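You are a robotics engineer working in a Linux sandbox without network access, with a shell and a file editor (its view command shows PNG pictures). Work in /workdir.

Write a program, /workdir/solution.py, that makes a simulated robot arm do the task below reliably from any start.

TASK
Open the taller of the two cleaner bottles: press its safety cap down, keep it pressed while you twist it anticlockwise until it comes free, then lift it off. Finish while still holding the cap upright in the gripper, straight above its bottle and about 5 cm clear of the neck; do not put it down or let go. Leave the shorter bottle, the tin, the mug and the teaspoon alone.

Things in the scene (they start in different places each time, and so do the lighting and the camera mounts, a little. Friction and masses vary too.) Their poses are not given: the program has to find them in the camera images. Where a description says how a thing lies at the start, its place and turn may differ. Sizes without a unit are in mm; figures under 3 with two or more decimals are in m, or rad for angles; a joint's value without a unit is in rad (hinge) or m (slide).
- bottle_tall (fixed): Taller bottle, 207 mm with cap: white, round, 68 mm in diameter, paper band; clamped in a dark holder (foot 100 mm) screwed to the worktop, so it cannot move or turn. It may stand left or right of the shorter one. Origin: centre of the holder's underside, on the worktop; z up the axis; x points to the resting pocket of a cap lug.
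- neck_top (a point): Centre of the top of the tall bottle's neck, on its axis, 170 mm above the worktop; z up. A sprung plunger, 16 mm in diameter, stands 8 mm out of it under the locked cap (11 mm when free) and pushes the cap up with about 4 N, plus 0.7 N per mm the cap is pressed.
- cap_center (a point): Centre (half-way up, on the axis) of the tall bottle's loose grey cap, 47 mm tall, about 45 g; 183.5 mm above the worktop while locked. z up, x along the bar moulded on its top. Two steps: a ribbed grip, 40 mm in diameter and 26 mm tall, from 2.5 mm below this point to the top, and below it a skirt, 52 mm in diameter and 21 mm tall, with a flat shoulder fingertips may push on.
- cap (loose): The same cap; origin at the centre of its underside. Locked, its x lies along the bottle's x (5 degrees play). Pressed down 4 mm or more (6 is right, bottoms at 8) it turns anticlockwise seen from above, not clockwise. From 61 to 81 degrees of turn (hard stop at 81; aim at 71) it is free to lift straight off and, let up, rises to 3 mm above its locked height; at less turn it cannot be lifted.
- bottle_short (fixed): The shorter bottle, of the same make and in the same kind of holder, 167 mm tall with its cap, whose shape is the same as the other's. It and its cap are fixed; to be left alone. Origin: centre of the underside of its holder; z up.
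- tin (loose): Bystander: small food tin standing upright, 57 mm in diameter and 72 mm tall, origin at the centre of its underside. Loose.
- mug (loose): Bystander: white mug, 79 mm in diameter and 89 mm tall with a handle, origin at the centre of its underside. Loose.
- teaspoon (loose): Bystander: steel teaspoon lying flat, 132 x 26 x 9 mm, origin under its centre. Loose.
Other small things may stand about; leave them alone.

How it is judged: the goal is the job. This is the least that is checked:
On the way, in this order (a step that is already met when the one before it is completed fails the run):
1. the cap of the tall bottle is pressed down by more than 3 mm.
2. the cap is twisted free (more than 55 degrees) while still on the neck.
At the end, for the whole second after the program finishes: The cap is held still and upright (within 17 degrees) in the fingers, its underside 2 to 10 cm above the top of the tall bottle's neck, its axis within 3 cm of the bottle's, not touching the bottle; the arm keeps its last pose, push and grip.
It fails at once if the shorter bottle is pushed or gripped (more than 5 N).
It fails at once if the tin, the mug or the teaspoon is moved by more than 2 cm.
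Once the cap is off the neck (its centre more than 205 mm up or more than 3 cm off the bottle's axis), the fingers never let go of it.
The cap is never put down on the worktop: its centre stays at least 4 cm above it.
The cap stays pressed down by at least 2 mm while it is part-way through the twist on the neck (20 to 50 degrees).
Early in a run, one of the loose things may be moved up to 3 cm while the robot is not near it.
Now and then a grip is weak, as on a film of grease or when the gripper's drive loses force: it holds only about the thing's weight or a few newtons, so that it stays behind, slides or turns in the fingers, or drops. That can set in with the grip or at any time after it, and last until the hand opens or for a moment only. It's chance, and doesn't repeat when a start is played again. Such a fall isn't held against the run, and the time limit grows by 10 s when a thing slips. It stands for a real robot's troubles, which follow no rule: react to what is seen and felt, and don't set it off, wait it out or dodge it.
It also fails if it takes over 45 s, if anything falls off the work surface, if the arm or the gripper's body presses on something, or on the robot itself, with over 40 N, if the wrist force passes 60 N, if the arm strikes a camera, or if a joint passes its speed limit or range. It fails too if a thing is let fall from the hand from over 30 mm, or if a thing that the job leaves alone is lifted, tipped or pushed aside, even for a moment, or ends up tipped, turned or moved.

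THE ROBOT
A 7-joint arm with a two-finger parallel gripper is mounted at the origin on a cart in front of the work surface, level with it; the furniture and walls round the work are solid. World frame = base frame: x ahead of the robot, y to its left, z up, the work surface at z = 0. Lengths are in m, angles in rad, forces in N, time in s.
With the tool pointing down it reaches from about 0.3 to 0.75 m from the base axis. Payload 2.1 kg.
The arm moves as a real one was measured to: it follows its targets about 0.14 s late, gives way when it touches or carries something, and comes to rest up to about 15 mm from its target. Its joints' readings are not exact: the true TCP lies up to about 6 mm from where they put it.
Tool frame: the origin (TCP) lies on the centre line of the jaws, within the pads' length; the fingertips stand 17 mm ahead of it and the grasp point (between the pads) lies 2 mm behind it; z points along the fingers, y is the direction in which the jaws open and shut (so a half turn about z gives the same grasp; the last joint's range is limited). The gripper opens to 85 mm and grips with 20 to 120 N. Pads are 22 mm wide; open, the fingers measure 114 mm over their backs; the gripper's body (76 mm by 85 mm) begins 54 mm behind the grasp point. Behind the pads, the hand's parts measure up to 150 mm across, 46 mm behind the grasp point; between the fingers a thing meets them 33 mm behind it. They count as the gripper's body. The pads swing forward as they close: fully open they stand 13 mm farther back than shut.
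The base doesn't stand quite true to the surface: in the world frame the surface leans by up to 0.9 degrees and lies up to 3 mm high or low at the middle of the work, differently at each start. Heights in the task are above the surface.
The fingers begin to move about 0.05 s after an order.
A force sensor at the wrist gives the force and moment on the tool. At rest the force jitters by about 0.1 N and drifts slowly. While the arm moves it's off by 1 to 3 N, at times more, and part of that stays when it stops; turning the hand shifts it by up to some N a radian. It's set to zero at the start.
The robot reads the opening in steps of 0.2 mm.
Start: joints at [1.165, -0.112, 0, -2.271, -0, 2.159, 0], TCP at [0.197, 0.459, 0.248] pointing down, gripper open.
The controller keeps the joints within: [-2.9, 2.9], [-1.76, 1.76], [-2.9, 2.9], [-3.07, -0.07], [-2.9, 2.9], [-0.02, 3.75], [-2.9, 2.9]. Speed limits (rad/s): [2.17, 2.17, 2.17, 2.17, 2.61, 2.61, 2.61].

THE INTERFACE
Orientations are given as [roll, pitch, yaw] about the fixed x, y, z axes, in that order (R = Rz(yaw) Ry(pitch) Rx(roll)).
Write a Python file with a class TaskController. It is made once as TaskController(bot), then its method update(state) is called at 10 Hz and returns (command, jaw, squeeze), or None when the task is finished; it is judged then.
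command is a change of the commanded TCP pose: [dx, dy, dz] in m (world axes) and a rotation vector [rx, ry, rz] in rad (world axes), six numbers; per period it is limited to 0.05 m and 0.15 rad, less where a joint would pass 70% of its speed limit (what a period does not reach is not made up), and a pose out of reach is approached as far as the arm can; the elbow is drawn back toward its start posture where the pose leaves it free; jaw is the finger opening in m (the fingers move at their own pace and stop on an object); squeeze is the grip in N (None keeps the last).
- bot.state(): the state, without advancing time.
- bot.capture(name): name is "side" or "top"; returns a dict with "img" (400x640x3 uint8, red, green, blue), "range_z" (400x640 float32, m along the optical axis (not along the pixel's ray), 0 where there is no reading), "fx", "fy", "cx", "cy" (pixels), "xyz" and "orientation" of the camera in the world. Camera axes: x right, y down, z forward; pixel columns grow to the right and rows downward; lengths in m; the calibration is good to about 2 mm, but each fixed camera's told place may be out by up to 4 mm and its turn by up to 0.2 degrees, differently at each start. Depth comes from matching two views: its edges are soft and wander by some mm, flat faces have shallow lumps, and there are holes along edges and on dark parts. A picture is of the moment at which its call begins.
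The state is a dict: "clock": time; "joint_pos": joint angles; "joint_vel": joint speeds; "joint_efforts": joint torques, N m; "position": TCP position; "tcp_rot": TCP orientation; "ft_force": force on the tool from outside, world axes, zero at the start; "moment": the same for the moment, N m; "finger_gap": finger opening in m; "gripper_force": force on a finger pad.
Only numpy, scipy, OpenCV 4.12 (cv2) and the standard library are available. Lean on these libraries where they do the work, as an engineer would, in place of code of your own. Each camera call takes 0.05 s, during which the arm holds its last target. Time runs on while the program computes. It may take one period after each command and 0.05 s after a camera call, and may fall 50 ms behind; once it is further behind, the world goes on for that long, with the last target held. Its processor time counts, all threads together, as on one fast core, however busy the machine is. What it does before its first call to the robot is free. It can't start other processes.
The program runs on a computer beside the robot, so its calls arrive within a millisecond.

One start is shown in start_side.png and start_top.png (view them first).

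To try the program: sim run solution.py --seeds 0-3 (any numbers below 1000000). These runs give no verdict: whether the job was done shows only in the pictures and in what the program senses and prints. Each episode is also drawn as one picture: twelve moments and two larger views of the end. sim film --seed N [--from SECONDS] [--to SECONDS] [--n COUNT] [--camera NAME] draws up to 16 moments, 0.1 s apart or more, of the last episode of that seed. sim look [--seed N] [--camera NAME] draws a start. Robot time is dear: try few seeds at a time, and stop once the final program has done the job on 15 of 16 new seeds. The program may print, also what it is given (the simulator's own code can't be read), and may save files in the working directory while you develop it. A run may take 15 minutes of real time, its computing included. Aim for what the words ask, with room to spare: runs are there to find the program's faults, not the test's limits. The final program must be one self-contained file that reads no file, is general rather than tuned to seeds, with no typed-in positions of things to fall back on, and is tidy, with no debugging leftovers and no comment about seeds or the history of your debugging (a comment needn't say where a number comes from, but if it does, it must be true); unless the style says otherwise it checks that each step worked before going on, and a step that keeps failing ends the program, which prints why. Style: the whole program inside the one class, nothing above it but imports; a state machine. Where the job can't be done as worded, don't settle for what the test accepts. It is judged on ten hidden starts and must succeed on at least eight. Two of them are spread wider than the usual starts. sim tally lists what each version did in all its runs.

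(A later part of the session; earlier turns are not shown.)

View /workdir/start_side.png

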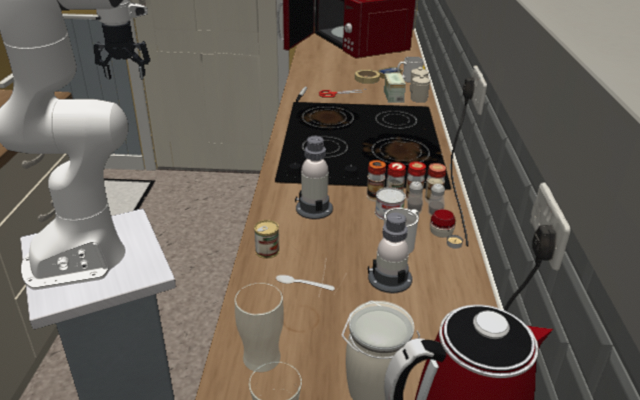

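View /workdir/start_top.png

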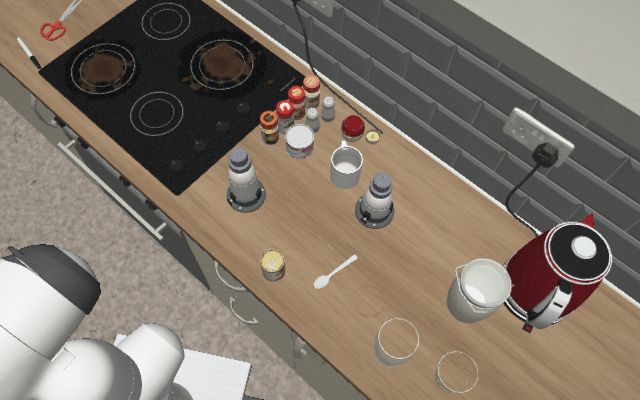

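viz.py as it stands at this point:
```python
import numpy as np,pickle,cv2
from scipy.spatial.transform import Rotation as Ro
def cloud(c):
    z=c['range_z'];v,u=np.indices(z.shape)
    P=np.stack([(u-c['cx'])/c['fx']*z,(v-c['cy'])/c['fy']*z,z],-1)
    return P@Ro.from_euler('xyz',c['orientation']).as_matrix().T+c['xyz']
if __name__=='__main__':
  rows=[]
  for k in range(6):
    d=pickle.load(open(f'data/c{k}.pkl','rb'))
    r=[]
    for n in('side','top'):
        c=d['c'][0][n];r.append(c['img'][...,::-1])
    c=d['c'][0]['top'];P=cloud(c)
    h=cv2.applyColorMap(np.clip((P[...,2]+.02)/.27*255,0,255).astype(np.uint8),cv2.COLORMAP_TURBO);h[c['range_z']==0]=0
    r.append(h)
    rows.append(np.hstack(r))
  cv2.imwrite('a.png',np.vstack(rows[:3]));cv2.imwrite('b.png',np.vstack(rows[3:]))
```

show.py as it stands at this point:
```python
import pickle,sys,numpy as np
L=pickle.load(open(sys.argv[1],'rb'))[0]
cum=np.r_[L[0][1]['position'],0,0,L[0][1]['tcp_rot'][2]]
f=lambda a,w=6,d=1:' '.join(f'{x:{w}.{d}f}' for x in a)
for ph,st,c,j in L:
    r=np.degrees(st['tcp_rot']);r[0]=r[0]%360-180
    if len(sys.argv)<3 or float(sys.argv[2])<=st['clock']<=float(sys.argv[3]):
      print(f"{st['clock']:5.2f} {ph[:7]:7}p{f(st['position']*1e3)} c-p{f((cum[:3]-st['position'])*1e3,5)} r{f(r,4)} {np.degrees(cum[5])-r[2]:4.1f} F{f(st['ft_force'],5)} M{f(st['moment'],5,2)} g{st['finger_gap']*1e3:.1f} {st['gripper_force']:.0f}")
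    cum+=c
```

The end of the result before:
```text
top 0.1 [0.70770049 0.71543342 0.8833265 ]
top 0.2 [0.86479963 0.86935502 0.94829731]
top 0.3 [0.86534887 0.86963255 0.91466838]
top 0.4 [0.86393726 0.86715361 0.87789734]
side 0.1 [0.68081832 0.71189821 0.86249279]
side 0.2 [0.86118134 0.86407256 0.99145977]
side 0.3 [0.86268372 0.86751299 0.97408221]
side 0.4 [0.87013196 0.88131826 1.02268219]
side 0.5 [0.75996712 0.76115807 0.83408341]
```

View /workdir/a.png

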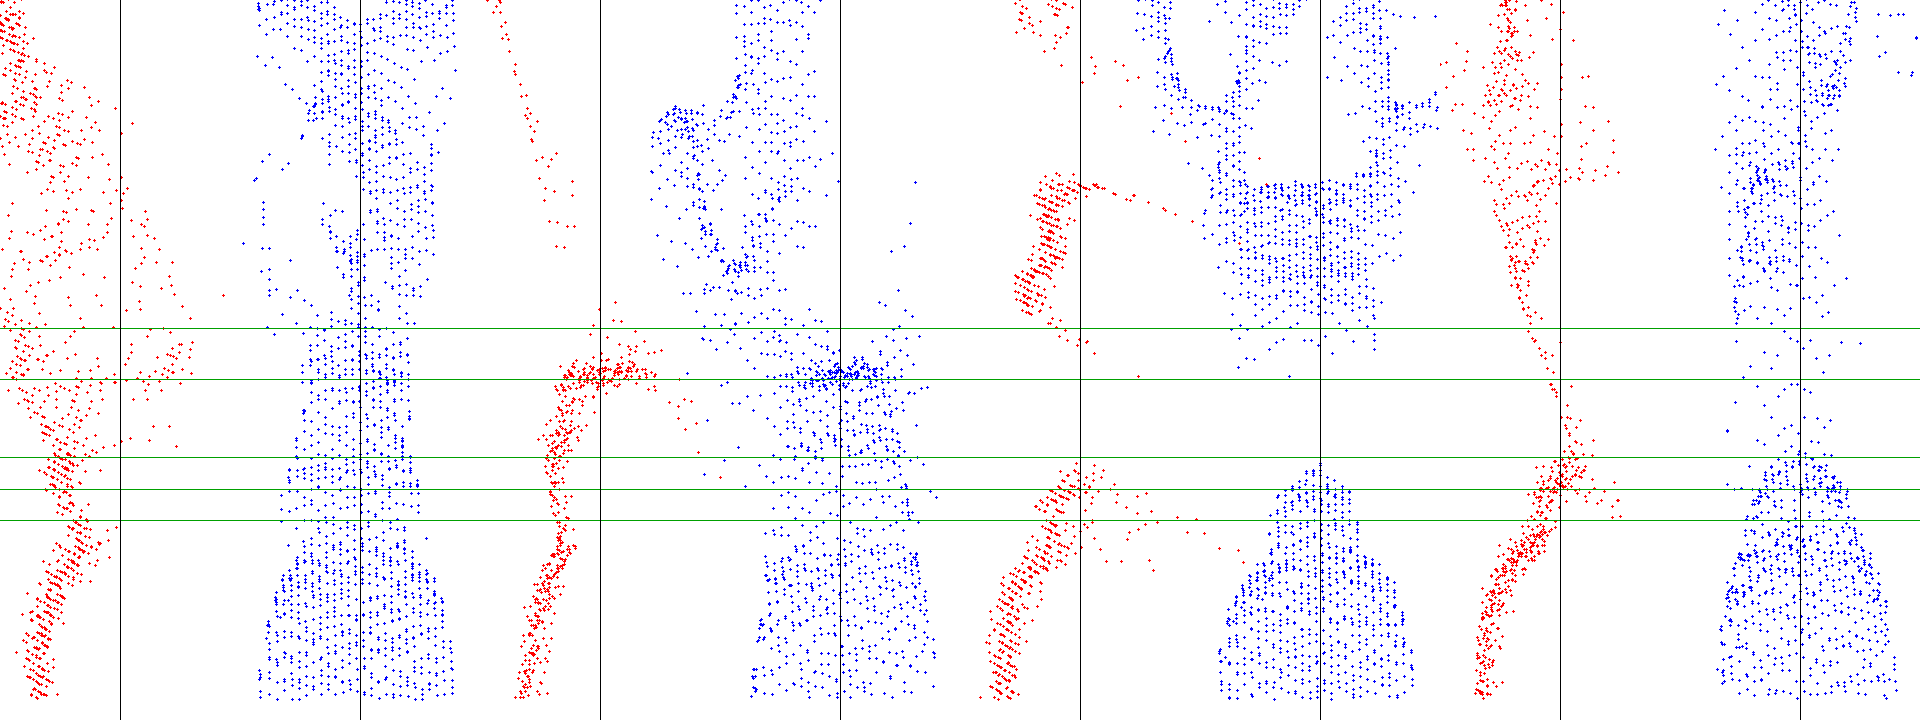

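```bash
cd /workdir; python3 - <<'E'
from viz import *
for k in range(6):
  d=pickle.load(open(f'data/c{k}.pkl','rb'))
  for n in('top','side'):
    c=d['c'][0][n];P=cloud(c)[c['range_z']>0]
    m=(P[:,2]>.33)&(P[:,0]>.5)&(P[:,0]<.84)&(abs(P[:,1])<.6)
    if m.any():print(k,n,m.sum(),np.percentile(P[m],[1,99],axis=0).round(3).tolist())
L,C=pickle.load(open('data/e5410.pkl','rb'))
for ph,st,cs in C[::2]:
  print(st['position'],st['joint_pos'])
  for n,c in cs.items():
    P=cloud(c)[c['range_z']>0];P=P[(abs(P[:,1]+.14)<.2)&(P[:,0]<.75)]-st['position']
    print(n,[(round(z,2),np.percentile(P[abs(P[:,2]-z)<.025,0],99.5).round(3)) for z in np.arange(.05,.45,.05) if (abs(P[:,2]-z)<.025).any()])
E
```

```text
0 top 7414 [[0.5, -0.598, 0.332], [0.837, -0.374, 0.78]]
0 side 46 [[0.553, -0.598, 0.331], [0.833, -0.289, 0.532]]
1 top 6488 [[0.5, -0.598, 0.332], [0.837, -0.391, 0.78]]
1 side 5 [[0.592, -0.472, 0.447], [0.78, -0.234, 0.539]]
2 top 9563 [[0.501, -0.598, 0.333], [0.836, -0.378, 0.783]]
2 side 905 [[0.62, -0.599, 0.331], [0.839, -0.365, 0.558]]
3 top 5927 [[0.5, -0.598, 0.332], [0.838, -0.39, 0.78]]
3 side 24 [[0.541, -0.594, 0.342], [0.823, -0.285, 0.553]]
4 top 7782 [[0.501, -0.598, 0.332], [0.836, -0.369, 0.776]]
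4 side 16 [[0.511, -0.554, 0.39], [0.81, -0.173, 0.604]]
5 top 8076 [[0.501, -0.598, 0.332], [0.837, -0.37, 0.782]]
5 side 27 [[0.604, -0.59, 0.332], [0.826, -0.367, 0.509]]
[ 0.54178078 -0.14294861  0.20670432] [-0.22317033  0.11081551 -0.03561824 -2.11356661  0.00536663  2.22570247
 -0.1418386 ]
side [(np.float64(0.05), np.float64(0.02)), (np.float64(0.1), np.float64(0.049)), (np.float64(0.15), np.float64(0.035)), (np.float64(0.2), np.float64(0.06)), (np.float64(0.25), np.float64(0.028)), (np.float64(0.3), np.float64(0.028)), (np.float64(0.35), np.float64(0.01)), (np.float64(0.4), np.float64(-0.44))]
top [(np.float64(0.05), np.float64(0.143)), (np.float64(0.1), np.float64(0.109)), (np.float64(0.15), np.float64(0.114)), (np.float64(0.2), np.float64(0.073)), (np.float64(0.25), np.float64(0.059)), (np.float64(0.3), np.float64(0.015)), (np.float64(0.35), np.float64(0.025)), (np.float64(0.4), np.float64(-0.158))]
[ 0.54606239 -0.1423749   0.26258355] [-0.28210574  0.05697957  0.02543169 -2.03139675  0.00454198  2.093812
 -1.53111622]
side [(np.float64(0.05), np.float64(0.058)), (np.float64(0.1), np.float64(0.048)), (np.float64(0.15), np.float64(0.156)), (np.float64(0.2), np.float64(0.069)), (np.float64(0.25), np.float64(0.028)), (np.float64(0.3), np.float64(0.012)), (np.float64(0.35), np.float64(-0.507))]
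top [(np.float64(0.05), np.float64(0.184)), (np.float64(0.1), np.float64(0.066)), (np.float64(0.15), np.float64(0.182)), (np.float64(0.2), np.float64(0.093)), (np.float64(0.25), np.float64(0.067)), (np.float64(0.3), np.float64(0.03)), (np.float64(0.35), np.float64(0.021)), (np.float64(0.4), np.float64(-0.194))]
```

```bash
cd /workdir; python3 - <<'E'
from viz import *
d=pickle.load(open('data/c2.pkl','rb'))
o=[]
for n in('top','side'):
    c=d['c'][0][n];P=cloud(c)
    r=[c['img'][...,::-1]]
    for i,(lo,hi) in((0,(.3,1.1)),(2,(0,.9))):
        h=cv2.applyColorMap(np.clip((P[...,i]-lo)/(hi-lo)*255,0,255).astype(np.uint8),cv2.COLORMAP_TURBO);h[c['range_z']==0]=0;r.append(h)
    o.append(np.hstack(r))
    for v,u in((10,500),(10,630),(60,630),(30,560),(100,620),(10,430),(120,600)):print(n,u,v,P[v,u].round(2))
cv2.imwrite('a.png',np.vstack(o))
E
```

View /workdir/a.png

```text
top 500 10 [ 0.51 -0.43  0.78]
top 630 10 [ 0.54 -0.59  0.78]
top 630 60 [ 0.47 -0.59  0.78]
top 560 30 [ 0.49 -0.51  0.78]
top 620 100 [ 0.42 -0.58  0.76]
top 430 10 [ 0.86 -0.37  0.41]
top 600 120 [ 0.66 -0.71  0.41]
side 500 10 [ 0.18 -0.99  0.75]
side 630 10 [ 0.16 -1.08  0.77]
side 630 60 [ 0.11 -1.11  0.77]
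side 560 30 [ 0.14 -1.06  0.76]
side 620 100 [ 0.11 -1.11  0.76]
side 430 10 [1.38 0.55 0.25]
side 600 120 [ 0.12 -1.1   0.75]
```

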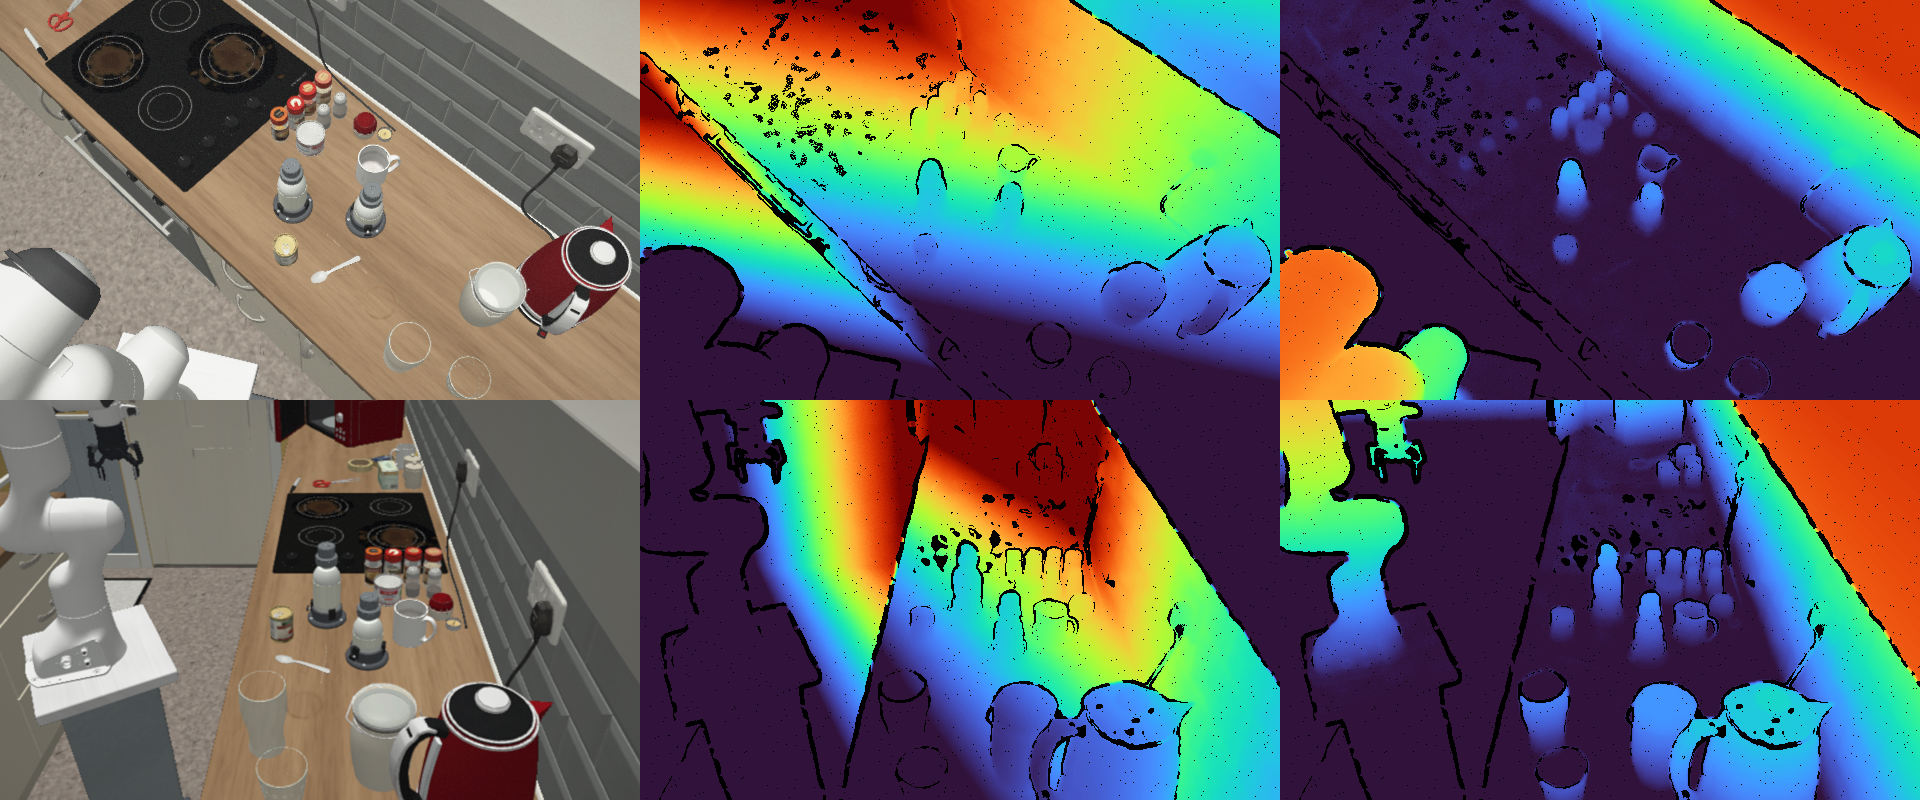

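```bash
cd /workdir; python3 - <<'E'
from viz import *
im=np.full((900,1100,3),255,np.uint8);im2=np.full((900,800,3),255,np.uint8)
L,C=pickle.load(open('data/e5410.pkl','rb'))
N=np.array([.862,-.507])
for cs in (C[0][2],C[2][2]):
  for n,col in(('top',(255,0,0)),('side',(0,0,255))):
    c=cs[n];P=cloud(c)[c['range_z']>0];P=P[(P[:,2]>-.02)&(P[:,1]<.5)]
    u=(P[:,:2]@N*1000).astype(int);v=(880-P[:,2]*1000).astype(int);m=(u>0)&(u<1100)&(v>0)&(v<900);im[v[m],u[m]]=col
    P=P[P[:,2]>.03];u=(P[:,0]*600).astype(int);v=(300-P[:,1]*600).astype(int);m=(u>0)&(u<800)&(v>0)&(v<900);im2[v[m],u[m]]=cv2.applyColorMap((P[m,2]*300).clip(0,255).astype(np.uint8)[:,None],cv2.COLORMAP_TURBO)[:,0]
for k in range(11): cv2.line(im,(k*100,0),(k*100,900),(200,200,200));cv2.line(im,(0,880-k*100),(1100,880-k*100),(200,200,200))
cv2.imwrite('a.png',np.hstack([im,im2]))
E
```

View /workdir/a.png

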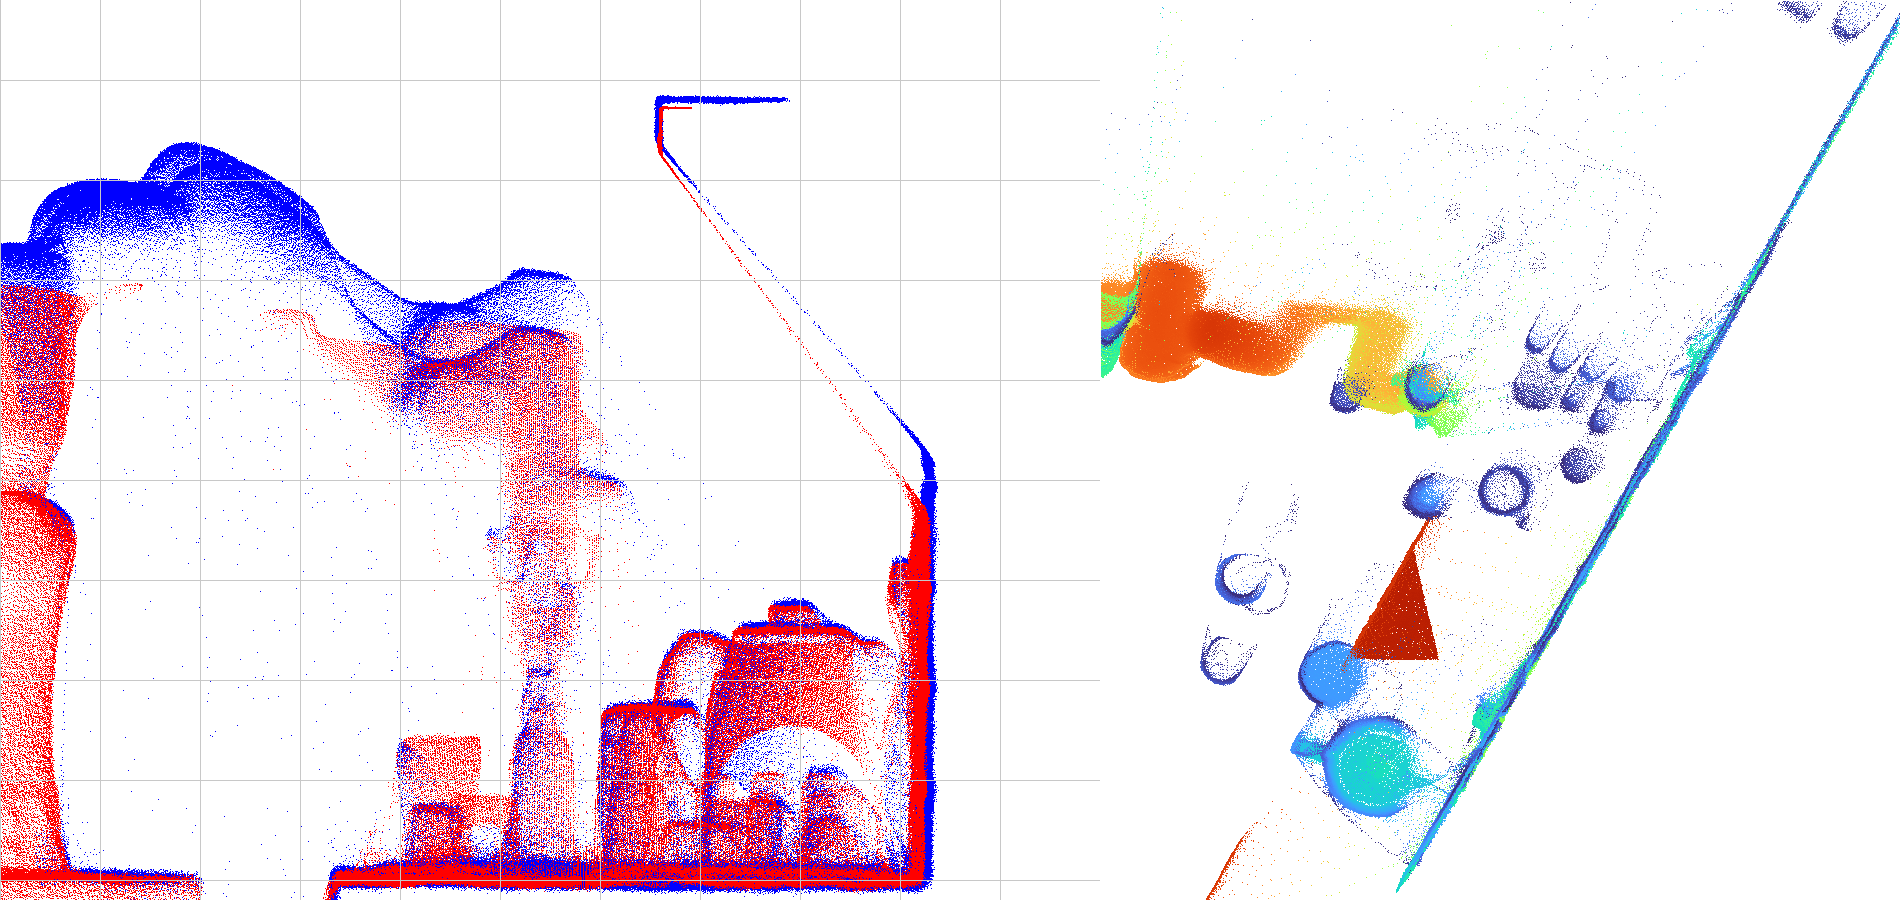

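```bash
cd /workdir; cat > solution.py <<'E'
import cv2
import numpy as np
from scipy.spatial.transform import Rotation


class TaskController:
    """Opens the taller bottle's press-and-twist cap and holds it above the neck.

    locate -> approach -> lower -> pinch -> swivel -> pinch -> press -> grip
           -> twist -> back_off -> lift -> inspect -> done

    The top camera finds the cap roughly; two light pinches at right angles then
    centre the hand on it. The fingertips press on the cap's shoulder, so the
    press does not depend on friction. The cap's bottom stop is the datum for
    heights, and its hard stop is the datum for the turn.
    """

    PERIOD = 0.1

    # Cap and bottle (m, rad).
    CAP_TOP = 0.207
    CAP_HEIGHT = 0.047
    GRIP_WIDTH = 0.040
    GRIP_HEIGHT = 0.026
    NECK_TOP = 0.170
    FULL_TRAVEL = 0.008
    PRESS_DEPTH = 0.006
    FREE_TURN = np.radians(71)
    STOP_TURN = np.radians(81)
    CLEARANCE = 0.050

    # Hand (m, N).
    TIP_AHEAD = 0.016        # fingertips beyond the TCP with the jaws on the cap
    PINCH_OVERLAP = 0.015    # how far the fingertips reach down the cap in a pinch
    JAW_OPEN = 0.085
    JAW_CLEAR = 0.072
    JAW_SHOULDER = 0.044     # clear of the ribbed grip, but over the shoulder
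    JAW_SHUT = 0.028
    LIGHT_SQUEEZE = 20.0
    FIRM_SQUEEZE = 60.0

    # Contact (N, N m, m).
    TOUCH_FORCE = 8.0
    BOTTOM_FORCE = 13.0      # the plunger alone gives under 10 N
    PULL_LIMIT = 8.0
    FORCE_LIMIT = 35.0
    STOP_TORQUE = 0.4
    SENSOR_LEVER = 0.3       # moment read per newton of side force at the pads

    # Servo gains, per period.
    LAG_GAIN = 0.4           # first-order model of the arm's delay
    POSITION_GAIN = 0.25
    ROTATION_GAIN = 0.15
    YIELD_GAIN = 0.0007      # m per N of side force

    MAX_SETBACKS = 4

    def __init__(self, bot):
        self.bot = bot
        self._sense(bot.state())
        self.home = self.pos.copy()
        self.home_yaw = self.yaw
        self.jaw, self.squeeze = self.JAW_OPEN, self.LIGHT_SQUEEZE
        self.setbacks = 0
        self.unlocked = False
        self.state, self.ticks = "locate", 0
        self._tare()
        self._aim(self.pos, self.yaw, self.PERIOD)

    def update(self, state):
        self._sense(state)
        if np.linalg.norm(self.force) > self.FORCE_LIMIT:
            self._give_up("the wrist force is too high")
        while self.state != "done":
            command = getattr(self, "_do_" + self.state)()
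            if command is not None:
                self.ticks += 1
                return command, self.jaw, self.squeeze
        return None

    # ------------------------------------------------------------ transitions
    # A state returns this period's command, or None once it has handed over.

    def _go(self, state):
        self.state, self.ticks = state, 0

    def _setback(self, reason, state):
        self.setbacks += 1
        if self.setbacks > self.MAX_SETBACKS:
            return self._give_up(reason)
        print(f"{self.clock:.1f} s, {self.state}: {reason}; trying again")
        return self._go(state)

    def _give_up(self, reason):
        print(f"{self.clock:.1f} s, {self.state}: giving up, {reason}")
        return self._go("done")

    # ----------------------------------------------------------------- states

    def _do_locate(self):
        top = self._find_cap()
        if top is None:
            return self._setback("no cap is seen on the taller bottle", "locate")
        self.seen_top = top
        self.axis = top[:2].copy()
        self.pinch_z = top[2] - self.PINCH_OVERLAP + self.TIP_AHEAD
        # End with the jaws square to the side camera, so that it sees the cap between them.
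        sight = self.axis - self.bot.capture("side")["xyz"][:2]
        self.twist_yaw = np.arctan2(sight[1], sight[0]) - self.FREE_TURN
        self.pinches = 0
        return self._go("approach")

    def _do_approach(self):
        if self.ticks == 0:
            self._travel([*self.axis, self.pinch_z + 0.06], self.twist_yaw + np.pi / 2)
        if self._arrived(0.005):
            return self._go("lower")
        if self._overdue():
            return self._setback("the hand does not reach the bottle", "retreat")
        return self._servo()

    def _do_lower(self):
        if self.ticks == 0:
            self._tare()
            self._aim([*self.axis, self.pinch_z], self.goal_yaw, 1.0)
        if self.force[2] - self.force_zero[2] > self.TOUCH_FORCE:
            return self._setback("the fingers met something on the way down", "rise")
        if self._arrived(0.003):
            return self._go("pinch")
        if self._overdue():
            return self._setback("the hand does not settle round the cap", "rise")
        return self._servo()

    def _do_pinch(self):
        """Close lightly and let the fixed cap pull the hand onto its axis."""
        if self.ticks == 0:
            self._tare()
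            self.jaw, self.squeeze = self.JAW_SHUT, self.LIGHT_SQUEEZE
            self.steady = 0
        self.steady = self.steady + 1 if self._holding() else 0
        if self.steady >= 4:
            jaw_axis = self.rot.apply([0, 1, 0])[:2]
            self.axis += jaw_axis * (jaw_axis @ (self.pos[:2] - self.axis))
            self.pinches += 1
            return self._go("swivel" if self.pinches == 1 else "press")
        if self.ticks > 20 or self._empty():
            return self._setback("the fingers do not close on the cap", "rise")
        return np.r_[self._yield(), np.zeros(4)]

    def _do_swivel(self):
        """Open, then turn round the cap to where the twist begins."""
        if self.ticks == 0:
            self.jaw = self.JAW_CLEAR
        if self.ticks < 2:
            return np.zeros(6)
        if self.ticks == 2:
            self._travel([*self.axis, self.pinch_z], self.twist_yaw)
        if self._arrived(0.003):
            return self._go("pinch")
        if self._overdue():
            return self._setback("the hand does not turn round the cap", "rise")
        return self._servo()

    def _do_press(self):
        """Slide the fingertips down onto the shoulder and push until the cap bottoms."""
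        if self.ticks == 0:
            self.jaw = self.JAW_SHOULDER
            self._aim([*self.axis, self.pos[2]], self.yaw, self.PERIOD)
        push = self.force[2] - self.force_zero[2]
        if push > self.BOTTOM_FORCE and abs(self.step[2]) < 0.0003:
            return self._go("grip")
        lowest = self.pinch_z + self.PINCH_OVERLAP - self.GRIP_HEIGHT - self.FULL_TRAVEL - 0.015
        if self.ticks > 50 or self.pos[2] < lowest:
            return self._setback("the cap's bottom stop is not felt", "rise")
        command = self._servo()
        command[:2] += self._yield()
        command[2] = -np.clip(0.0005 * (self.BOTTOM_FORCE + 2 - push), 0, 0.003)
        return command

    def _do_grip(self):
        if self.ticks == 0:
            self.jaw, self.squeeze = self.JAW_SHUT, self.FIRM_SQUEEZE
        if self.ticks >= 3 and self._holding():
            self.bottom_z = self.pos[2]
            self.axis = self.pos[:2].copy()
            return self._go("twist")
        if self.ticks > 8:
            return self._setback("the grip is not firm", "release")
        return np.r_[self._yield(), np.zeros(4)]

    def _do_twist(self):
        """Turn, pressed, until the hard stop shows that the cap has come round with the hand."""
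        if self.ticks == 0:
            self.start_yaw = self.yaw
            self.weak = 0
        turn = self.yaw - self.start_yaw
        self.weak = 0 if self._holding() else self.weak + 1
        if self.moment_zero[2] - self.moment[2] > self.STOP_TORQUE:
            if self.setbacks == 0 and turn < self.FREE_TURN:
                return self._setback("the cap jams", "release")
            return self._go("back_off")
        if self.weak > 2 or turn > self.STOP_TURN + np.radians(25) or self.ticks > 60:
            return self._setback("the cap slips in the fingers", "release")
        command = self._hold_pressed()
        if self._depth() > self.PRESS_DEPTH - 0.0015:
            command[5] = 0.08 if turn < self.FREE_TURN - np.radians(5) else 0.03
        return command

    def _do_back_off(self):
        """Turn back from the hard stop to the middle of the free range."""
        if self.ticks == 0:
            wind_up = np.radians(2)
            self._aim(self.pos, self.yaw - wind_up - (self.STOP_TURN - self.FREE_TURN), 0.3)
        if self.ticks >= 4 and self.yaw - self.goal_yaw < np.radians(1.5):
            return self._go("lift")
        if self._overdue():
            return self._setback("the cap does not turn back from its stop", "release")
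        command = self._hold_pressed()
        command[5] = self._servo()[5]
        return command

    def _do_lift(self):
        if self.ticks == 0:
            underside = self.CAP_TOP - self.CAP_HEIGHT - self.FULL_TRAVEL
            rise = self.NECK_TOP + self.CLEARANCE - underside
            self._aim([*self.axis, self.bottom_z + rise], self.yaw, 2.2)
        if self._empty():
            return self._setback("the cap has left the fingers", "rise")
        if self.force_zero[2] - self.force[2] > self.PULL_LIMIT:
            return self._setback("the cap does not come off", "press")
        if self._arrived(0.004):
            return self._go("inspect")
        if self._overdue():
            return self._give_up("the hand does not rise")
        command = self._servo()
        command[:2] += self._yield()
        return command

    def _do_inspect(self):
        clearance = self._seen_clearance()
        print("clear", clearance)
        return self._go("done")

    def _do_release(self):
        return self._give_up("todo")

    def _do_rise(self):
        return self._give_up("todo")

    def _do_retreat(self):
        return self._give_up("todo")

    # ---------------------------------------------------------------- sensing

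    def _sense(self, state):
        position = np.array(state["position"], float)
        self.step = position - getattr(self, "pos", position)
        self.pos = position
        self.clock = state["clock"]
        self.rot = Rotation.from_euler("xyz", state["tcp_rot"])
        self.yaw = (state["tcp_rot"][2] + np.pi / 2) % (2 * np.pi) - np.pi / 2
        self.force = np.array(state["ft_force"], float)
        self.moment = np.array(state["moment"], float)
        self.gap = state["finger_gap"]
        self.pad_force = state["gripper_force"]

    def _tare(self):
        self.force_zero, self.moment_zero = self.force.copy(), self.moment.copy()

    def _holding(self):
        return abs(self.gap - self.GRIP_WIDTH) < 0.004 and self.pad_force > 0.5 * self.squeeze

    def _empty(self):
        return self.gap < self.GRIP_WIDTH - 0.008

    def _depth(self):
        return self.FULL_TRAVEL - (self.pos[2] - self.bottom_z)

    def _cloud(self, camera):
        """World point of every pixel (NaN without a reading), and the camera's place."""
        shot = self.bot.capture(camera)
        depth = cv2.medianBlur(shot["range_z"], 3)
        depth = np.where(depth > 0, depth, np.nan)
        rows, cols = np.indices(depth.shape)
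        rays = np.dstack([(cols - shot["cx"]) / shot["fx"], (rows - shot["cy"]) / shot["fy"],
                          np.ones(depth.shape)])
        to_world = Rotation.from_euler("xyz", shot["orientation"]).as_matrix()
        return (rays * depth[..., None]) @ to_world.T + shot["xyz"], np.asarray(shot["xyz"])

    def _find_cap(self):
        """Centre of the cap's top: a small flat disc, at the right height, over a bottle's body."""
        cloud, _ = self._cloud("top")
        height = cloud[..., 2]
        body = cloud[(height > 0.06) & (height < 0.11)][:, :2]
        tall = (height > self.CAP_TOP - 0.022).astype(np.uint8)
        count, labels, stats, _ = cv2.connectedComponentsWithStats(tall)
        best, best_support = None, 40
        for label in range(1, count):
            if not 60 < stats[label, cv2.CC_STAT_AREA] < 2000:
                continue
            points = cloud[labels == label]
            face = points[points[:, 2] > np.percentile(points[:, 2], 90) - 0.008]
            centre = np.r_[face[:, :2].mean(axis=0), np.median(face[:, 2])]
            radius = np.percentile(np.linalg.norm(face[:, :2] - centre[:2], axis=1), 90)
            support = np.sum(np.abs(np.linalg.norm(body - centre[:2], axis=1) - 0.032) < 0.008)
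            if (-0.015 < centre[2] - self.CAP_TOP < 0.03 and 0.010 < radius < 0.028
                    and 0.25 < np.linalg.norm(centre[:2]) < 0.85 and support > best_support):
                best, best_support = centre, support
        return best

    def _seen_clearance(self):
        """Height of the lifted cap's underside over the neck, or None if it is not seen."""
        cloud, eye = self._cloud("side")
        ahead = self.seen_top[:2] - eye[:2]
        ahead /= np.linalg.norm(ahead)
        offset = cloud[..., :2] - self.seen_top[:2]
        along, across = offset @ ahead, offset @ [-ahead[1], ahead[0]]
        above = cloud[..., 2] - self.NECK_TOP
        front = ((np.abs(along + 0.025) < 0.018) & (np.abs(across) < 0.015)
                 & (above > 0.015) & (above < 0.11))
        return np.percentile(above[front], 4) if front.sum() > 40 else None

    # ----------------------------------------------------------------- motion

    def _aim(self, position, yaw, duration):
        """Begin a smooth move from the present pose."""
        self.goal, self.goal_yaw = np.array(position, float), yaw
        self.origin = np.r_[self.pos, self.yaw]
        self.reference, self.expected = self.origin.copy(), self.origin.copy()
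        self.move_ticks, self.move_tick = max(1, round(duration / self.PERIOD)), 0

    def _travel(self, position, yaw):
        distance = np.linalg.norm(np.asarray(position) - self.pos)
        self._aim(position, yaw, max(0.6, distance / 0.28, abs(yaw - self.yaw) / 0.95))

    def _servo(self):
        """Next step of the move, plus a correction for the arm's standing error."""
        self.expected += self.LAG_GAIN * (self.reference - self.expected)
        self.move_tick += 1
        s = min(1.0, self.move_tick / self.move_ticks)
        reference = self.origin + s * s * (3 - 2 * s) * (np.r_[self.goal, self.goal_yaw] - self.origin)
        advance, self.reference = reference - self.reference, reference
        upright = Rotation.from_euler("xyz", [np.pi, 0, self.expected[3]])
        shift = np.clip(self.POSITION_GAIN * (self.expected[:3] - self.pos), -0.003, 0.003)
        turn = np.clip(self.ROTATION_GAIN * (upright * self.rot.inv()).as_rotvec(), -0.01, 0.01)
        return np.r_[advance[:3] + shift, turn + [0, 0, advance[3]]]

    def _arrived(self, tolerance):
        return (self.move_tick > self.move_ticks + 1
                and np.linalg.norm(self.goal - self.pos) < tolerance
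                and np.linalg.norm(self.step) < tolerance / 3
                and abs(self.goal_yaw - self.yaw) < 0.04)

    def _overdue(self):
        return self.move_tick > self.move_ticks + 30

    def _yield(self):
        """Sideways step that sheds the side force, which is read from the moment (less noisy)."""
        moment = self.moment - self.moment_zero
        side_force = np.array([-moment[1], moment[0]]) / self.SENSOR_LEVER
        return np.clip(self.YIELD_GAIN * side_force, -0.003, 0.003)

    def _hold_pressed(self):
        ease = np.clip(0.5 * (self._depth() - self.PRESS_DEPTH), -0.002, 0.001)
        return np.r_[self._yield(), ease, np.zeros(3)]
E
cat > wrap.txt <<'E'

import pickle, os
_Base=TaskController
class TaskController(_Base):
    def __init__(s,bot):
        s.log=[];s.caps=[];super().__init__(bot)
    def update(s,st):
        r=super().update(st)
        if r is not None: r=s.inject(r)
        s.log.append((s.state,st,np.zeros(6) if r is None else np.array(r[0]),s.jaw))
        if r is None:
            s.caps.append((s.state,st,{n:s.bot.capture(n) for n in('side','top')}))
        if r is None or st['clock']>43:
            n=f"/workdir/data/r{int(s.log[5][1]['joint_efforts'][1]*-1e4)}.pkl"
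            if r is None: print(n)
            pickle.dump((s.log,s.caps),open(n,'wb'))
        return r
    def _go(s,n):
        print(f'[{s.clock:.1f} {n}]',end='\n' if n=='done' else ' ');super()._go(n)
    def inject(s,r): return r
E
cat > tp.py <<'E'
import pickle,numpy as np,time
from solution import TaskController as T
for k in range(6):
    d=pickle.load(open(f'data/c{k}.pkl','rb'))
    for f in d['c']:
        class B:
            state=lambda s:d['st']
            capture=lambda s,n:f[n]
        t=T(B());t0=time.time();print(k,t._find_cap(),round(time.time()-t0,3))
E
python3 tp.py; cat solution.py wrap.txt > dev.py; sim run dev.py --seeds 1-2
```

```text
0 [ 0.60159404 -0.16012321  0.20338095] 0.015
0 [ 0.6031724  -0.15971389  0.20262805] 0.009
0 [ 0.60175821 -0.16223117  0.20348866] 0.01
1 [ 0.44766895 -0.12510562  0.20737355] 0.011
1 [ 0.44663077 -0.12478344  0.20770404] 0.01
1 [ 0.44700594 -0.12564646  0.20624181] 0.01
2 [ 0.54392448 -0.14568312  0.20694582] 0.01
2 [ 0.54255978 -0.14653333  0.20608455] 0.009
2 [ 0.54286248 -0.14732972  0.2067842 ] 0.008
3 [ 0.40567802 -0.22672443  0.20391006] 0.016
3 [ 0.40643278 -0.22642544  0.20436593] 0.011
3 [ 0.40504247 -0.22658788  0.20479094] 0.012
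4 [0.58931729 0.01808019 0.21021917] 0.011
4 [0.59072055 0.01757257 0.20873319] 0.01
4 [0.58969656 0.01824908 0.2081156 ] 0.011
5 [ 0.52760557 -0.01675121  0.20322036] 0.011
5 [ 0.52813874 -0.01788747  0.20429392] 0.012
5 [ 0.52677338 -0.0178937   0.20339278] 0.011
seed 1: ran (11.0 s)
  peaks (forces smoothed over 0.04 s; joint_speed as a share of its limit): {'wrist_N': 3.66, 'joint_speed': 0.52}
  printed:
    [0.0 approach] [3.5 lower] [4.7 pinch] [5.4 swivel] [7.5 pinch] 9.6 s, pinch: the fingers do not close on the cap; trying again
    [9.6 rise] 9.6 s, rise: giving up, todo
    [9.6 done]
    /workdir/data/r298349.pkl
seed 2: ran (10.8 s)
  peaks (forces smoothed over 0.04 s; joint_speed as a share of its limit): {'wrist_N': 4.11, 'joint_speed': 0.52}
  printed:
    [0.0 approach] [3.3 lower] [4.5 pinch] [5.2 swivel] [7.3 pinch] 9.4 s, pinch: the fingers do not close on the cap; trying again
    [9.4 rise] 9.4 s, rise: giving up, todo
    [9.4 done]
    /workdir/data/r301923.pkl
seed 1 drawn, picture: /workdir/pics/film_9_1.png
seed 2 drawn, picture: /workdir/pics/film_9_2.png
2 run
```

```bash
cd /workdir; python3 show.py data/r298349.pkl 2.2 9; python3 show.py data/r301923.pkl 7 8.5
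```

```text
 2.20 approacp 359.5 -110.6  267.1 c-p 26.0 -49.4  -2.9 r-1.5 -2.7 83.4  1.2 F  1.1   1.4  -1.3 M-0.08  0.04 -0.01 g85.1 0
 2.30 approacp 371.0 -140.7  267.0 c-p 24.4 -43.1  -3.4 r-1.6 -1.7 84.2  1.0 F  1.8   0.3   0.6 M-0.11  0.00  0.00 g85.1 0
 2.40 approacp 381.4 -166.9  265.7 c-p 21.7 -35.7  -2.6 r-1.3 -0.7 84.8  0.8 F  0.7  -1.3   1.5 M-0.08 -0.01 -0.01 g85.1 0
 2.50 approacp 390.6 -187.6  264.4 c-p 18.1 -28.6  -1.5 r-0.8 -0.1 85.3  0.6 F  1.2   0.4   0.2 M-0.06 -0.04  0.00 g85.1 0
 2.60 approacp 398.2 -203.4  263.5 c-p 13.7 -21.0  -0.4 r-0.3  0.5 85.7  0.4 F -0.1   0.3   0.4 M-0.05 -0.06 -0.00 g85.1 0
 2.70 approacp 403.8 -214.8  262.5 c-p  8.8 -12.0   0.9 r 0.2  1.0 85.9  0.2 F  0.7  -1.1   0.8 M-0.03 -0.10  0.01 g85.1 0
 2.80 approacp 406.8 -221.7  261.4 c-p  5.0  -4.4   2.5 r 0.7  1.3 85.9  0.2 F  0.4  -0.5   0.6 M-0.03 -0.11  0.00 g85.1 0
 2.90 approacp 407.8 -223.6  261.1 c-p  3.0  -1.5   3.8 r 1.0  1.5 85.9  0.2 F  0.3   0.1  -0.2 M 0.02 -0.10 -0.00 g85.1 0
 3.00 approacp 407.9 -223.1  261.9 c-p  1.9  -1.5   4.0 r 1.0  1.5 85.9  0.1 F -0.2   0.4  -0.3 M 0.08 -0.08 -0.00 g85.1 0
 3.10 approacp 407.9 -222.8  264.1 c-p  1.0  -1.9   2.6 r 0.8  1.4 85.9  0.2 F  0.0   0.5  -0.2 M 0.10 -0.06  0.00 g85.1 0
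 3.20 approacp 407.5 -223.3  266.3 c-p  0.6  -2.0   0.6 r 0.6  1.2 85.9  0.2 F  0.8   0.5  -0.6 M 0.07 -0.06 -0.01 g85.1 0
 3.30 approacp 406.8 -224.2  268.1 c-p  0.7  -1.7  -1.5 r 0.4  1.0 85.8  0.2 F  0.0   0.3  -0.2 M 0.05 -0.05 -0.00 g85.1 0
 3.40 approacp 405.9 -225.3  269.1 c-p  1.2  -1.2  -3.2 r 0.2  0.7 85.8  0.2 F  0.3   0.1   0.3 M 0.04 -0.04 -0.00 g85.1 0
 3.50 lower  p 405.1 -226.0  269.3 c-p  1.9  -0.9  -4.3 r 0.3  0.6 85.8  0.2 F  0.2   0.5  -0.1 M 0.03 -0.04 -0.00 g85.1 0
 3.60 lower  p 404.5 -226.3  268.6 c-p  2.4  -0.6  -5.4 r 0.3  0.4 85.9  0.2 F  0.4   0.3  -0.5 M 0.03 -0.04 -0.01 g85.1 0
 3.70 lower  p 404.6 -226.4  266.9 c-p  2.5  -0.5  -8.7 r 0.3  0.4 85.9  0.2 F  0.2   0.1  -0.1 M 0.03 -0.04  0.00 g85.1 0
 3.80 lower  p 405.0 -226.3  263.4 c-p  2.2  -0.7 -12.5 r 0.3  0.3 85.9  0.2 F  0.8   0.2   0.6 M 0.04 -0.05 -0.00 g85.1 0
 3.90 lower  p 405.5 -226.2  257.4 c-p  1.9  -0.9 -15.6 r 0.2  0.2 85.9  0.2 F -0.5   0.4   0.2 M 0.03 -0.05  0.00 g85.1 0
 4.00 lower  p 405.7 -226.2  249.1 c-p  1.6  -1.1 -17.2 r 0.1  0.2 85.9  0.2 F -0.1   0.6  -0.1 M 0.04 -0.04 -0.00 g85.1 0
 4.10 lower  p 405.7 -226.3  239.2 c-p  1.5  -1.2 -17.0 r 0.2  0.2 86.0  0.2 F -0.2   0.4   0.1 M 0.03 -0.04  0.00 g85.1 0
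 4.20 lower  p 405.5 -226.5  228.9 c-p  1.6  -1.2 -15.2 r 0.2  0.1 86.0  0.2 F  0.0  -0.1   0.1 M 0.03 -0.05 -0.01 g85.1 0
 4.30 lower  p 405.4 -226.8  219.4 c-p  1.7  -1.1 -12.1 r 0.3  0.1 86.0  0.2 F  0.9   0.4  -0.2 M 0.03 -0.05 -0.00 g85.1 0
 4.40 lower  p 405.3 -227.1  211.5 c-p  1.8  -0.9  -7.9 r 0.4  0.2 86.0  0.2 F  0.0   0.5   0.7 M 0.03 -0.05 -0.00 g85.1 0
 4.50 lower  p 405.2 -227.4  206.0 c-p  1.9  -0.5  -2.9 r 0.5  0.2 86.0  0.2 F  0.3   0.7   0.2 M 0.03 -0.06  0.00 g85.1 0
 4.60 lower  p 405.3 -227.7  203.7 c-p  1.9  -0.1   1.0 r 0.5  0.2 86.0  0.2 F  0.6   0.2  -0.2 M 0.03 -0.06  0.00 g85.1 0
 4.70 pinch  p 405.4 -227.7  203.8 c-p  1.8   0.1   2.3 r 0.5  0.2 86.0  0.2 F  0.3   0.0   0.1 M 0.03 -0.08  0.00 g85.1 0
 4.80 pinch  p 405.5 -227.8  204.3 c-p  1.7   0.2   1.8 r 0.4  0.2 86.0  0.2 F  0.2   0.5   0.2 M 0.04 -0.05 -0.00 g79.5 0
 4.90 pinch  p 405.5 -227.9  204.8 c-p  1.6   0.2   1.3 r 0.4  0.2 86.0  0.2 F  0.1   0.3   0.3 M 0.04 -0.06 -0.00 g65.8 0
 5.00 pinch  p 405.7 -228.0  205.2 c-p  1.4   0.3   0.9 r 0.3  0.2 86.0  0.2 F  1.3  -0.3   1.5 M-0.02 -0.48  0.01 g51.0 1
 5.10 pinch  p 408.9 -228.3  206.9 c-p -0.9   0.6  -0.8 r-0.3  0.3 86.0  0.2 F -0.9   0.9   2.4 M 0.10  0.39  0.02 g38.9 23
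 5.20 pinch  p 408.8 -228.2  207.0 c-p -1.9   0.6  -0.9 r-0.3  0.4 86.0  0.2 F  1.7   0.3  -1.2 M-0.00 -0.42  0.02 g38.9 23
 5.30 pinch  p 408.8 -228.1  207.0 c-p -1.1   0.4  -0.9 r-0.3  0.4 86.0  0.2 F  2.1  -0.2  -0.9 M-0.11 -0.50  0.01 g38.9 23
 5.40 swivel p 408.8 -228.1  207.0 c-p -0.1   0.0  -0.9 r-0.3  0.4 86.0  0.2 F  2.0  -0.3  -0.8 M-0.15 -0.52  0.01 g38.9 23
 5.50 swivel p 408.8 -227.9  206.9 c-p -0.1  -0.2  -0.7 r-0.3  0.3 86.0  0.2 F  0.3   0.3   0.1 M 0.06 -0.05 -0.00 g44.9 0
 5.60 swivel p 408.6 -228.2  206.8 c-p  0.1   0.1  -0.7 r-0.3  0.3 86.0  0.2 F  0.1   0.5  -0.1 M 0.04 -0.04  0.00 g59.4 0
 5.70 swivel p 408.4 -228.6  207.0 c-p  0.3   0.5  -0.9 r-0.3  0.3 85.9 -0.6 F  0.1   0.3  -0.1 M 0.03 -0.04  0.00 g71.8 0
 5.80 swivel p 408.3 -228.7  207.2 c-p  0.4   0.8  -1.2 r-0.4  0.2 85.5 -2.9 F  0.3   0.4   0.0 M 0.05 -0.03  0.02 g72.0 0
 5.90 swivel p 408.1 -229.1  207.2 c-p  0.7   1.3  -1.4 r-0.4  0.0 84.0 -5.5 F -0.3   0.6  -0.2 M 0.03 -0.02  0.01 g72.0 0
 6.00 swivel p 407.8 -229.4  207.1 c-p  1.1   1.9  -1.4 r-0.4 -0.0 80.7 -7.6 F -0.7  -0.7   0.4 M 0.02 -0.01  0.02 g72.0 0
 6.10 swivel p 407.9 -229.2  206.9 c-p  1.2   2.1  -1.5 r-0.4  0.0 75.9 -9.4 F -0.1   0.5   0.2 M 0.01 -0.00  0.01 g72.0 0
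 6.20 swivel p 408.2 -228.5  206.8 c-p  1.1   1.8  -1.6 r-0.3  0.1 70.0 -10.7 F -0.4   0.9   0.4 M 0.03 -0.02  0.02 g72.0 0
 6.30 swivel p 408.5 -227.8  206.6 c-p  0.9   1.3  -1.6 r-0.3  0.1 63.3 -11.6 F  0.5  -0.1  -0.6 M 0.04 -0.00  0.00 g72.0 0
 6.40 swivel p 408.7 -227.4  206.4 c-p  0.8   0.8  -1.6 r-0.3  0.2 55.9 -12.2 F  0.1   1.2   0.5 M 0.04 -0.01  0.00 g72.0 0
 6.50 swivel p 408.8 -227.2  206.3 c-p  0.7   0.6  -1.7 r-0.3  0.2 48.2 -12.5 F  0.1  -0.6  -0.6 M 0.04  0.01  0.00 g72.0 0
 6.60 swivel p 408.7 -227.2  206.2 c-p  0.8   0.6  -1.7 r-0.3  0.2 40.3 -12.5 F -0.5   0.1  -0.7 M 0.03  0.02 -0.00 g72.0 0
 6.70 swivel p 408.6 -227.4  206.1 c-p  0.9   0.6  -1.8 r-0.4  0.2 32.5 -12.2 F -1.8  -2.0   0.6 M 0.05  0.02 -0.00 g72.0 0
 6.80 swivel p 408.5 -227.5  206.0 c-p  1.1   0.7  -1.8 r-0.4  0.2 25.0 -11.5 F -1.3   0.5  -1.4 M 0.06  0.04 -0.01 g72.0 0
 6.90 swivel p 408.4 -227.6  205.8 c-p  1.3   0.8  -1.9 r-0.4  0.1 18.0 -10.6 F -0.6  -0.2  -0.4 M 0.06  0.05 -0.00 g72.0 0
 7.00 swivel p 408.3 -227.6  205.7 c-p  1.4   0.9  -1.9 r-0.4  0.1 11.7 -9.4 F -1.1  -0.3  -0.1 M 0.06  0.05 -0.01 g72.0 0
 7.10 swivel p 408.3 -227.5  205.5 c-p  1.6   0.9  -1.9 r-0.4  0.1  6.3 -7.8 F -1.2   0.4   0.3 M 0.07  0.06 -0.02 g72.0 0
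 7.20 swivel p 408.3 -227.5  205.4 c-p  1.7   0.9  -1.8 r-0.4  0.1  2.1 -6.0 F -1.4   0.3  -0.3 M 0.06  0.06 -0.02 g72.0 0
 7.30 swivel p 408.2 -227.5  205.2 c-p  1.9   0.9  -1.7 r-0.3  0.0 -0.7 -3.9 F -1.0  -0.7  -0.4 M 0.07  0.06 -0.02 g72.0 0
 7.40 swivel p 408.2 -227.5  205.1 c-p  2.1   0.9  -1.5 r-0.2  0.0 -2.2 -2.3 F -0.8  -0.3   0.1 M 0.08  0.07 -0.01 g72.0 0
 7.50 pinch  p 408.1 -227.5  205.0 c-p  2.3   0.9  -1.4 r-0.2 -0.0 -2.7 -1.6 F -1.0   0.0   0.3 M 0.08  0.06 -0.01 g72.0 0
 7.60 pinch  p 408.1 -227.5  205.0 c-p  2.4   1.0  -1.3 r-0.1 -0.0 -2.9 -1.5 F -0.9   0.1   0.0 M 0.08  0.06 -0.01 g66.2 0
 7.70 pinch  p 408.1 -227.6  205.0 c-p  2.4   1.0  -1.3 r-0.1 -0.0 -2.9 -1.4 F -0.8  -0.1   0.1 M 0.07  0.06 -0.01 g51.7 0
 7.80 pinch  p 408.1 -227.6  205.0 c-p  2.3   1.1  -1.4 r-0.1 -0.0 -3.0 -1.4 F -1.7   0.3   4.3 M 0.18  0.17  0.01 g38.9 23
 7.90 pinch  p 408.2 -227.7  205.0 c-p  2.0   1.3  -1.4 r-0.1 -0.1 -3.0 -1.4 F -1.5   0.3   3.3 M 0.17  0.24  0.01 g38.9 23
 8.00 pinch  p 408.2 -227.7  205.0 c-p  1.6   1.5  -1.4 r-0.1 -0.1 -3.0 -1.4 F -1.2   0.2   2.3 M 0.11  0.14 -0.01 g38.9 23
 8.10 pinch  p 408.1 -227.6  205.0 c-p  1.5   1.6  -1.3 r-0.1 -0.0 -3.0 -1.4 F -0.6  -0.3   0.1 M 0.01 -0.02 -0.01 g39.8 4
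 8.20 pinch  p 408.1 -227.7  205.0 c-p  1.7   1.4  -1.3 r-0.1 -0.0 -3.0 -1.4 F -0.5  -0.0  -0.2 M 0.04  0.00  0.00 g39.8 3
 8.30 pinch  p 408.1 -227.7  205.0 c-p  1.8   1.3  -1.4 r-0.1 -0.0 -3.0 -1.3 F -0.7  -0.1   0.0 M 0.05  0.01 -0.01 g39.8 3
 8.40 pinch  p 408.1 -227.7  205.0 c-p  1.9   1.2  -1.3 r-0.1 -0.0 -3.0 -1.3 F -0.5  -0.1   0.1 M 0.05  0.02  0.00 g39.8 3
 8.50 pinch  p 408.1 -227.7  205.0 c-p  2.0   1.2  -1.3 r-0.1 -0.0 -3.0 -1.3 F -0.5  -0.0   0.1 M 0.05  0.02 -0.01 g39.8 3
 8.60 pinch  p 408.1 -227.7  205.0 c-p  2.1   1.1  -1.4 r-0.1 -0.0 -3.1 -1.3 F -0.8   0.1   0.0 M 0.06  0.03 -0.00 g39.8 3
 8.70 pinch  p 408.1 -227.7  205.0 c-p  2.2   1.0  -1.4 r-0.1 -0.0 -3.1 -1.3 F -0.9   0.0   0.2 M 0.07  0.04  0.00 g39.8 3
 8.80 pinch  p 408.1 -227.7  205.0 c-p  2.2   1.0  -1.4 r-0.1 -0.0 -3.1 -1.3 F -0.9  -0.0  -0.0 M 0.06  0.05 -0.00 g39.8 3
 8.90 pinch  p 408.1 -227.7  205.0 c-p  2.2   1.0  -1.4 r-0.1 -0.0 -3.1 -1.3 F -0.8   0.0   0.3 M 0.07  0.05  0.00 g39.8 3
 9.00 pinch  p 408.1 -227.7  205.0 c-p  2.3   1.0  -1.4 r-0.1 -0.0 -3.1 -1.3 F -0.9  -0.1   0.3 M 0.08  0.06  0.00 g39.8 3
 7.00 swivel p 446.0 -125.0  208.6 c-p  0.7   1.9  -0.5 r-0.7 -0.1  2.2 -6.0 F  0.5  -0.3   0.0 M 0.08  0.07 -0.01 g72.0 0
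 7.10 swivel p 446.0 -125.1  208.6 c-p  0.8   2.0  -0.5 r-0.6 -0.1 -0.7 -3.8 F -0.2  -0.1   0.3 M 0.09  0.07 -0.01 g72.0 0
 7.20 swivel p 446.0 -125.1  208.6 c-p  0.9   2.1  -0.6 r-0.5 -0.2 -2.2 -2.2 F -0.2  -0.4   0.2 M 0.09  0.06 -0.02 g72.0 0
 7.30 pinch  p 446.0 -125.2  208.6 c-p  1.0   2.2  -0.7 r-0.4 -0.2 -2.7 -1.6 F -0.3  -0.3   0.2 M 0.09  0.07 -0.01 g72.0 0
 7.40 pinch  p 446.0 -125.2  208.6 c-p  1.0   2.3  -0.7 r-0.3 -0.2 -2.8 -1.5 F -0.5  -0.2  -0.1 M 0.08  0.07 -0.01 g66.2 0
 7.50 pinch  p 445.9 -125.3  208.6 c-p  1.0   2.4  -0.7 r-0.3 -0.2 -2.9 -1.4 F -0.3  -0.3   0.1 M 0.08  0.06  0.00 g51.7 0
 7.60 pinch  p 446.5 -123.6  208.7 c-p  0.4   0.6  -0.7 r-0.0 -0.3 -2.9 -1.3 F -0.6  -1.3   4.2 M-0.43  0.26  0.04 g38.9 21
 7.70 pinch  p 446.6 -123.7  208.7 c-p -0.1  -0.5  -0.8 r-0.1 -0.3 -3.0 -1.3 F -0.7   1.4   3.7 M 0.53  0.21  0.02 g38.9 21
 7.80 pinch  p 446.8 -123.2  208.7 c-p -0.5   0.0  -0.8 r 0.0 -0.3 -3.0 -1.3 F -1.0   1.6   2.6 M 0.68  0.19  0.00 g38.9 21
 7.90 pinch  p 446.8 -122.4  208.6 c-p -0.9   0.7  -0.7 r 0.0 -0.3 -2.9 -1.4 F -0.4   0.0   0.1 M 0.21 -0.01  0.00 g39.6 7
 8.00 pinch  p 446.8 -122.4  208.6 c-p -0.7   0.9  -0.7 r-0.0 -0.3 -2.9 -1.3 F  0.2   0.1   0.2 M 0.26 -0.04  0.01 g39.6 7
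 8.10 pinch  p 446.9 -122.4  208.6 c-p -0.5   1.3  -0.7 r-0.0 -0.3 -2.9 -1.3 F  0.2  -0.2   0.4 M 0.17 -0.03 -0.00 g39.6 7
 8.20 pinch  p 446.8 -122.4  208.6 c-p -0.2   1.5  -0.7 r-0.0 -0.3 -2.9 -1.3 F  0.2  -0.2   0.2 M 0.13 -0.02  0.01 g39.6 7
 8.30 pinch  p 446.9 -122.4  208.6 c-p -0.0   1.6  -0.7 r-0.0 -0.3 -3.0 -1.3 F -0.0  -0.2   0.1 M 0.10 -0.02  0.00 g39.6 7
 8.40 pinch  p 446.9 -122.3  208.6 c-p  0.2   1.6  -0.7 r-0.0 -0.3 -3.0 -1.3 F  0.1  -0.3  -0.0 M 0.10 -0.01  0.01 g39.6 7
 8.50 pinch  p 446.9 -122.4  208.6 c-p  0.3   1.7  -0.7 r-0.0 -0.3 -3.0 -1.3 F  0.1  -0.4  -0.1 M 0.09 -0.01  0.01 g39.6 7
```

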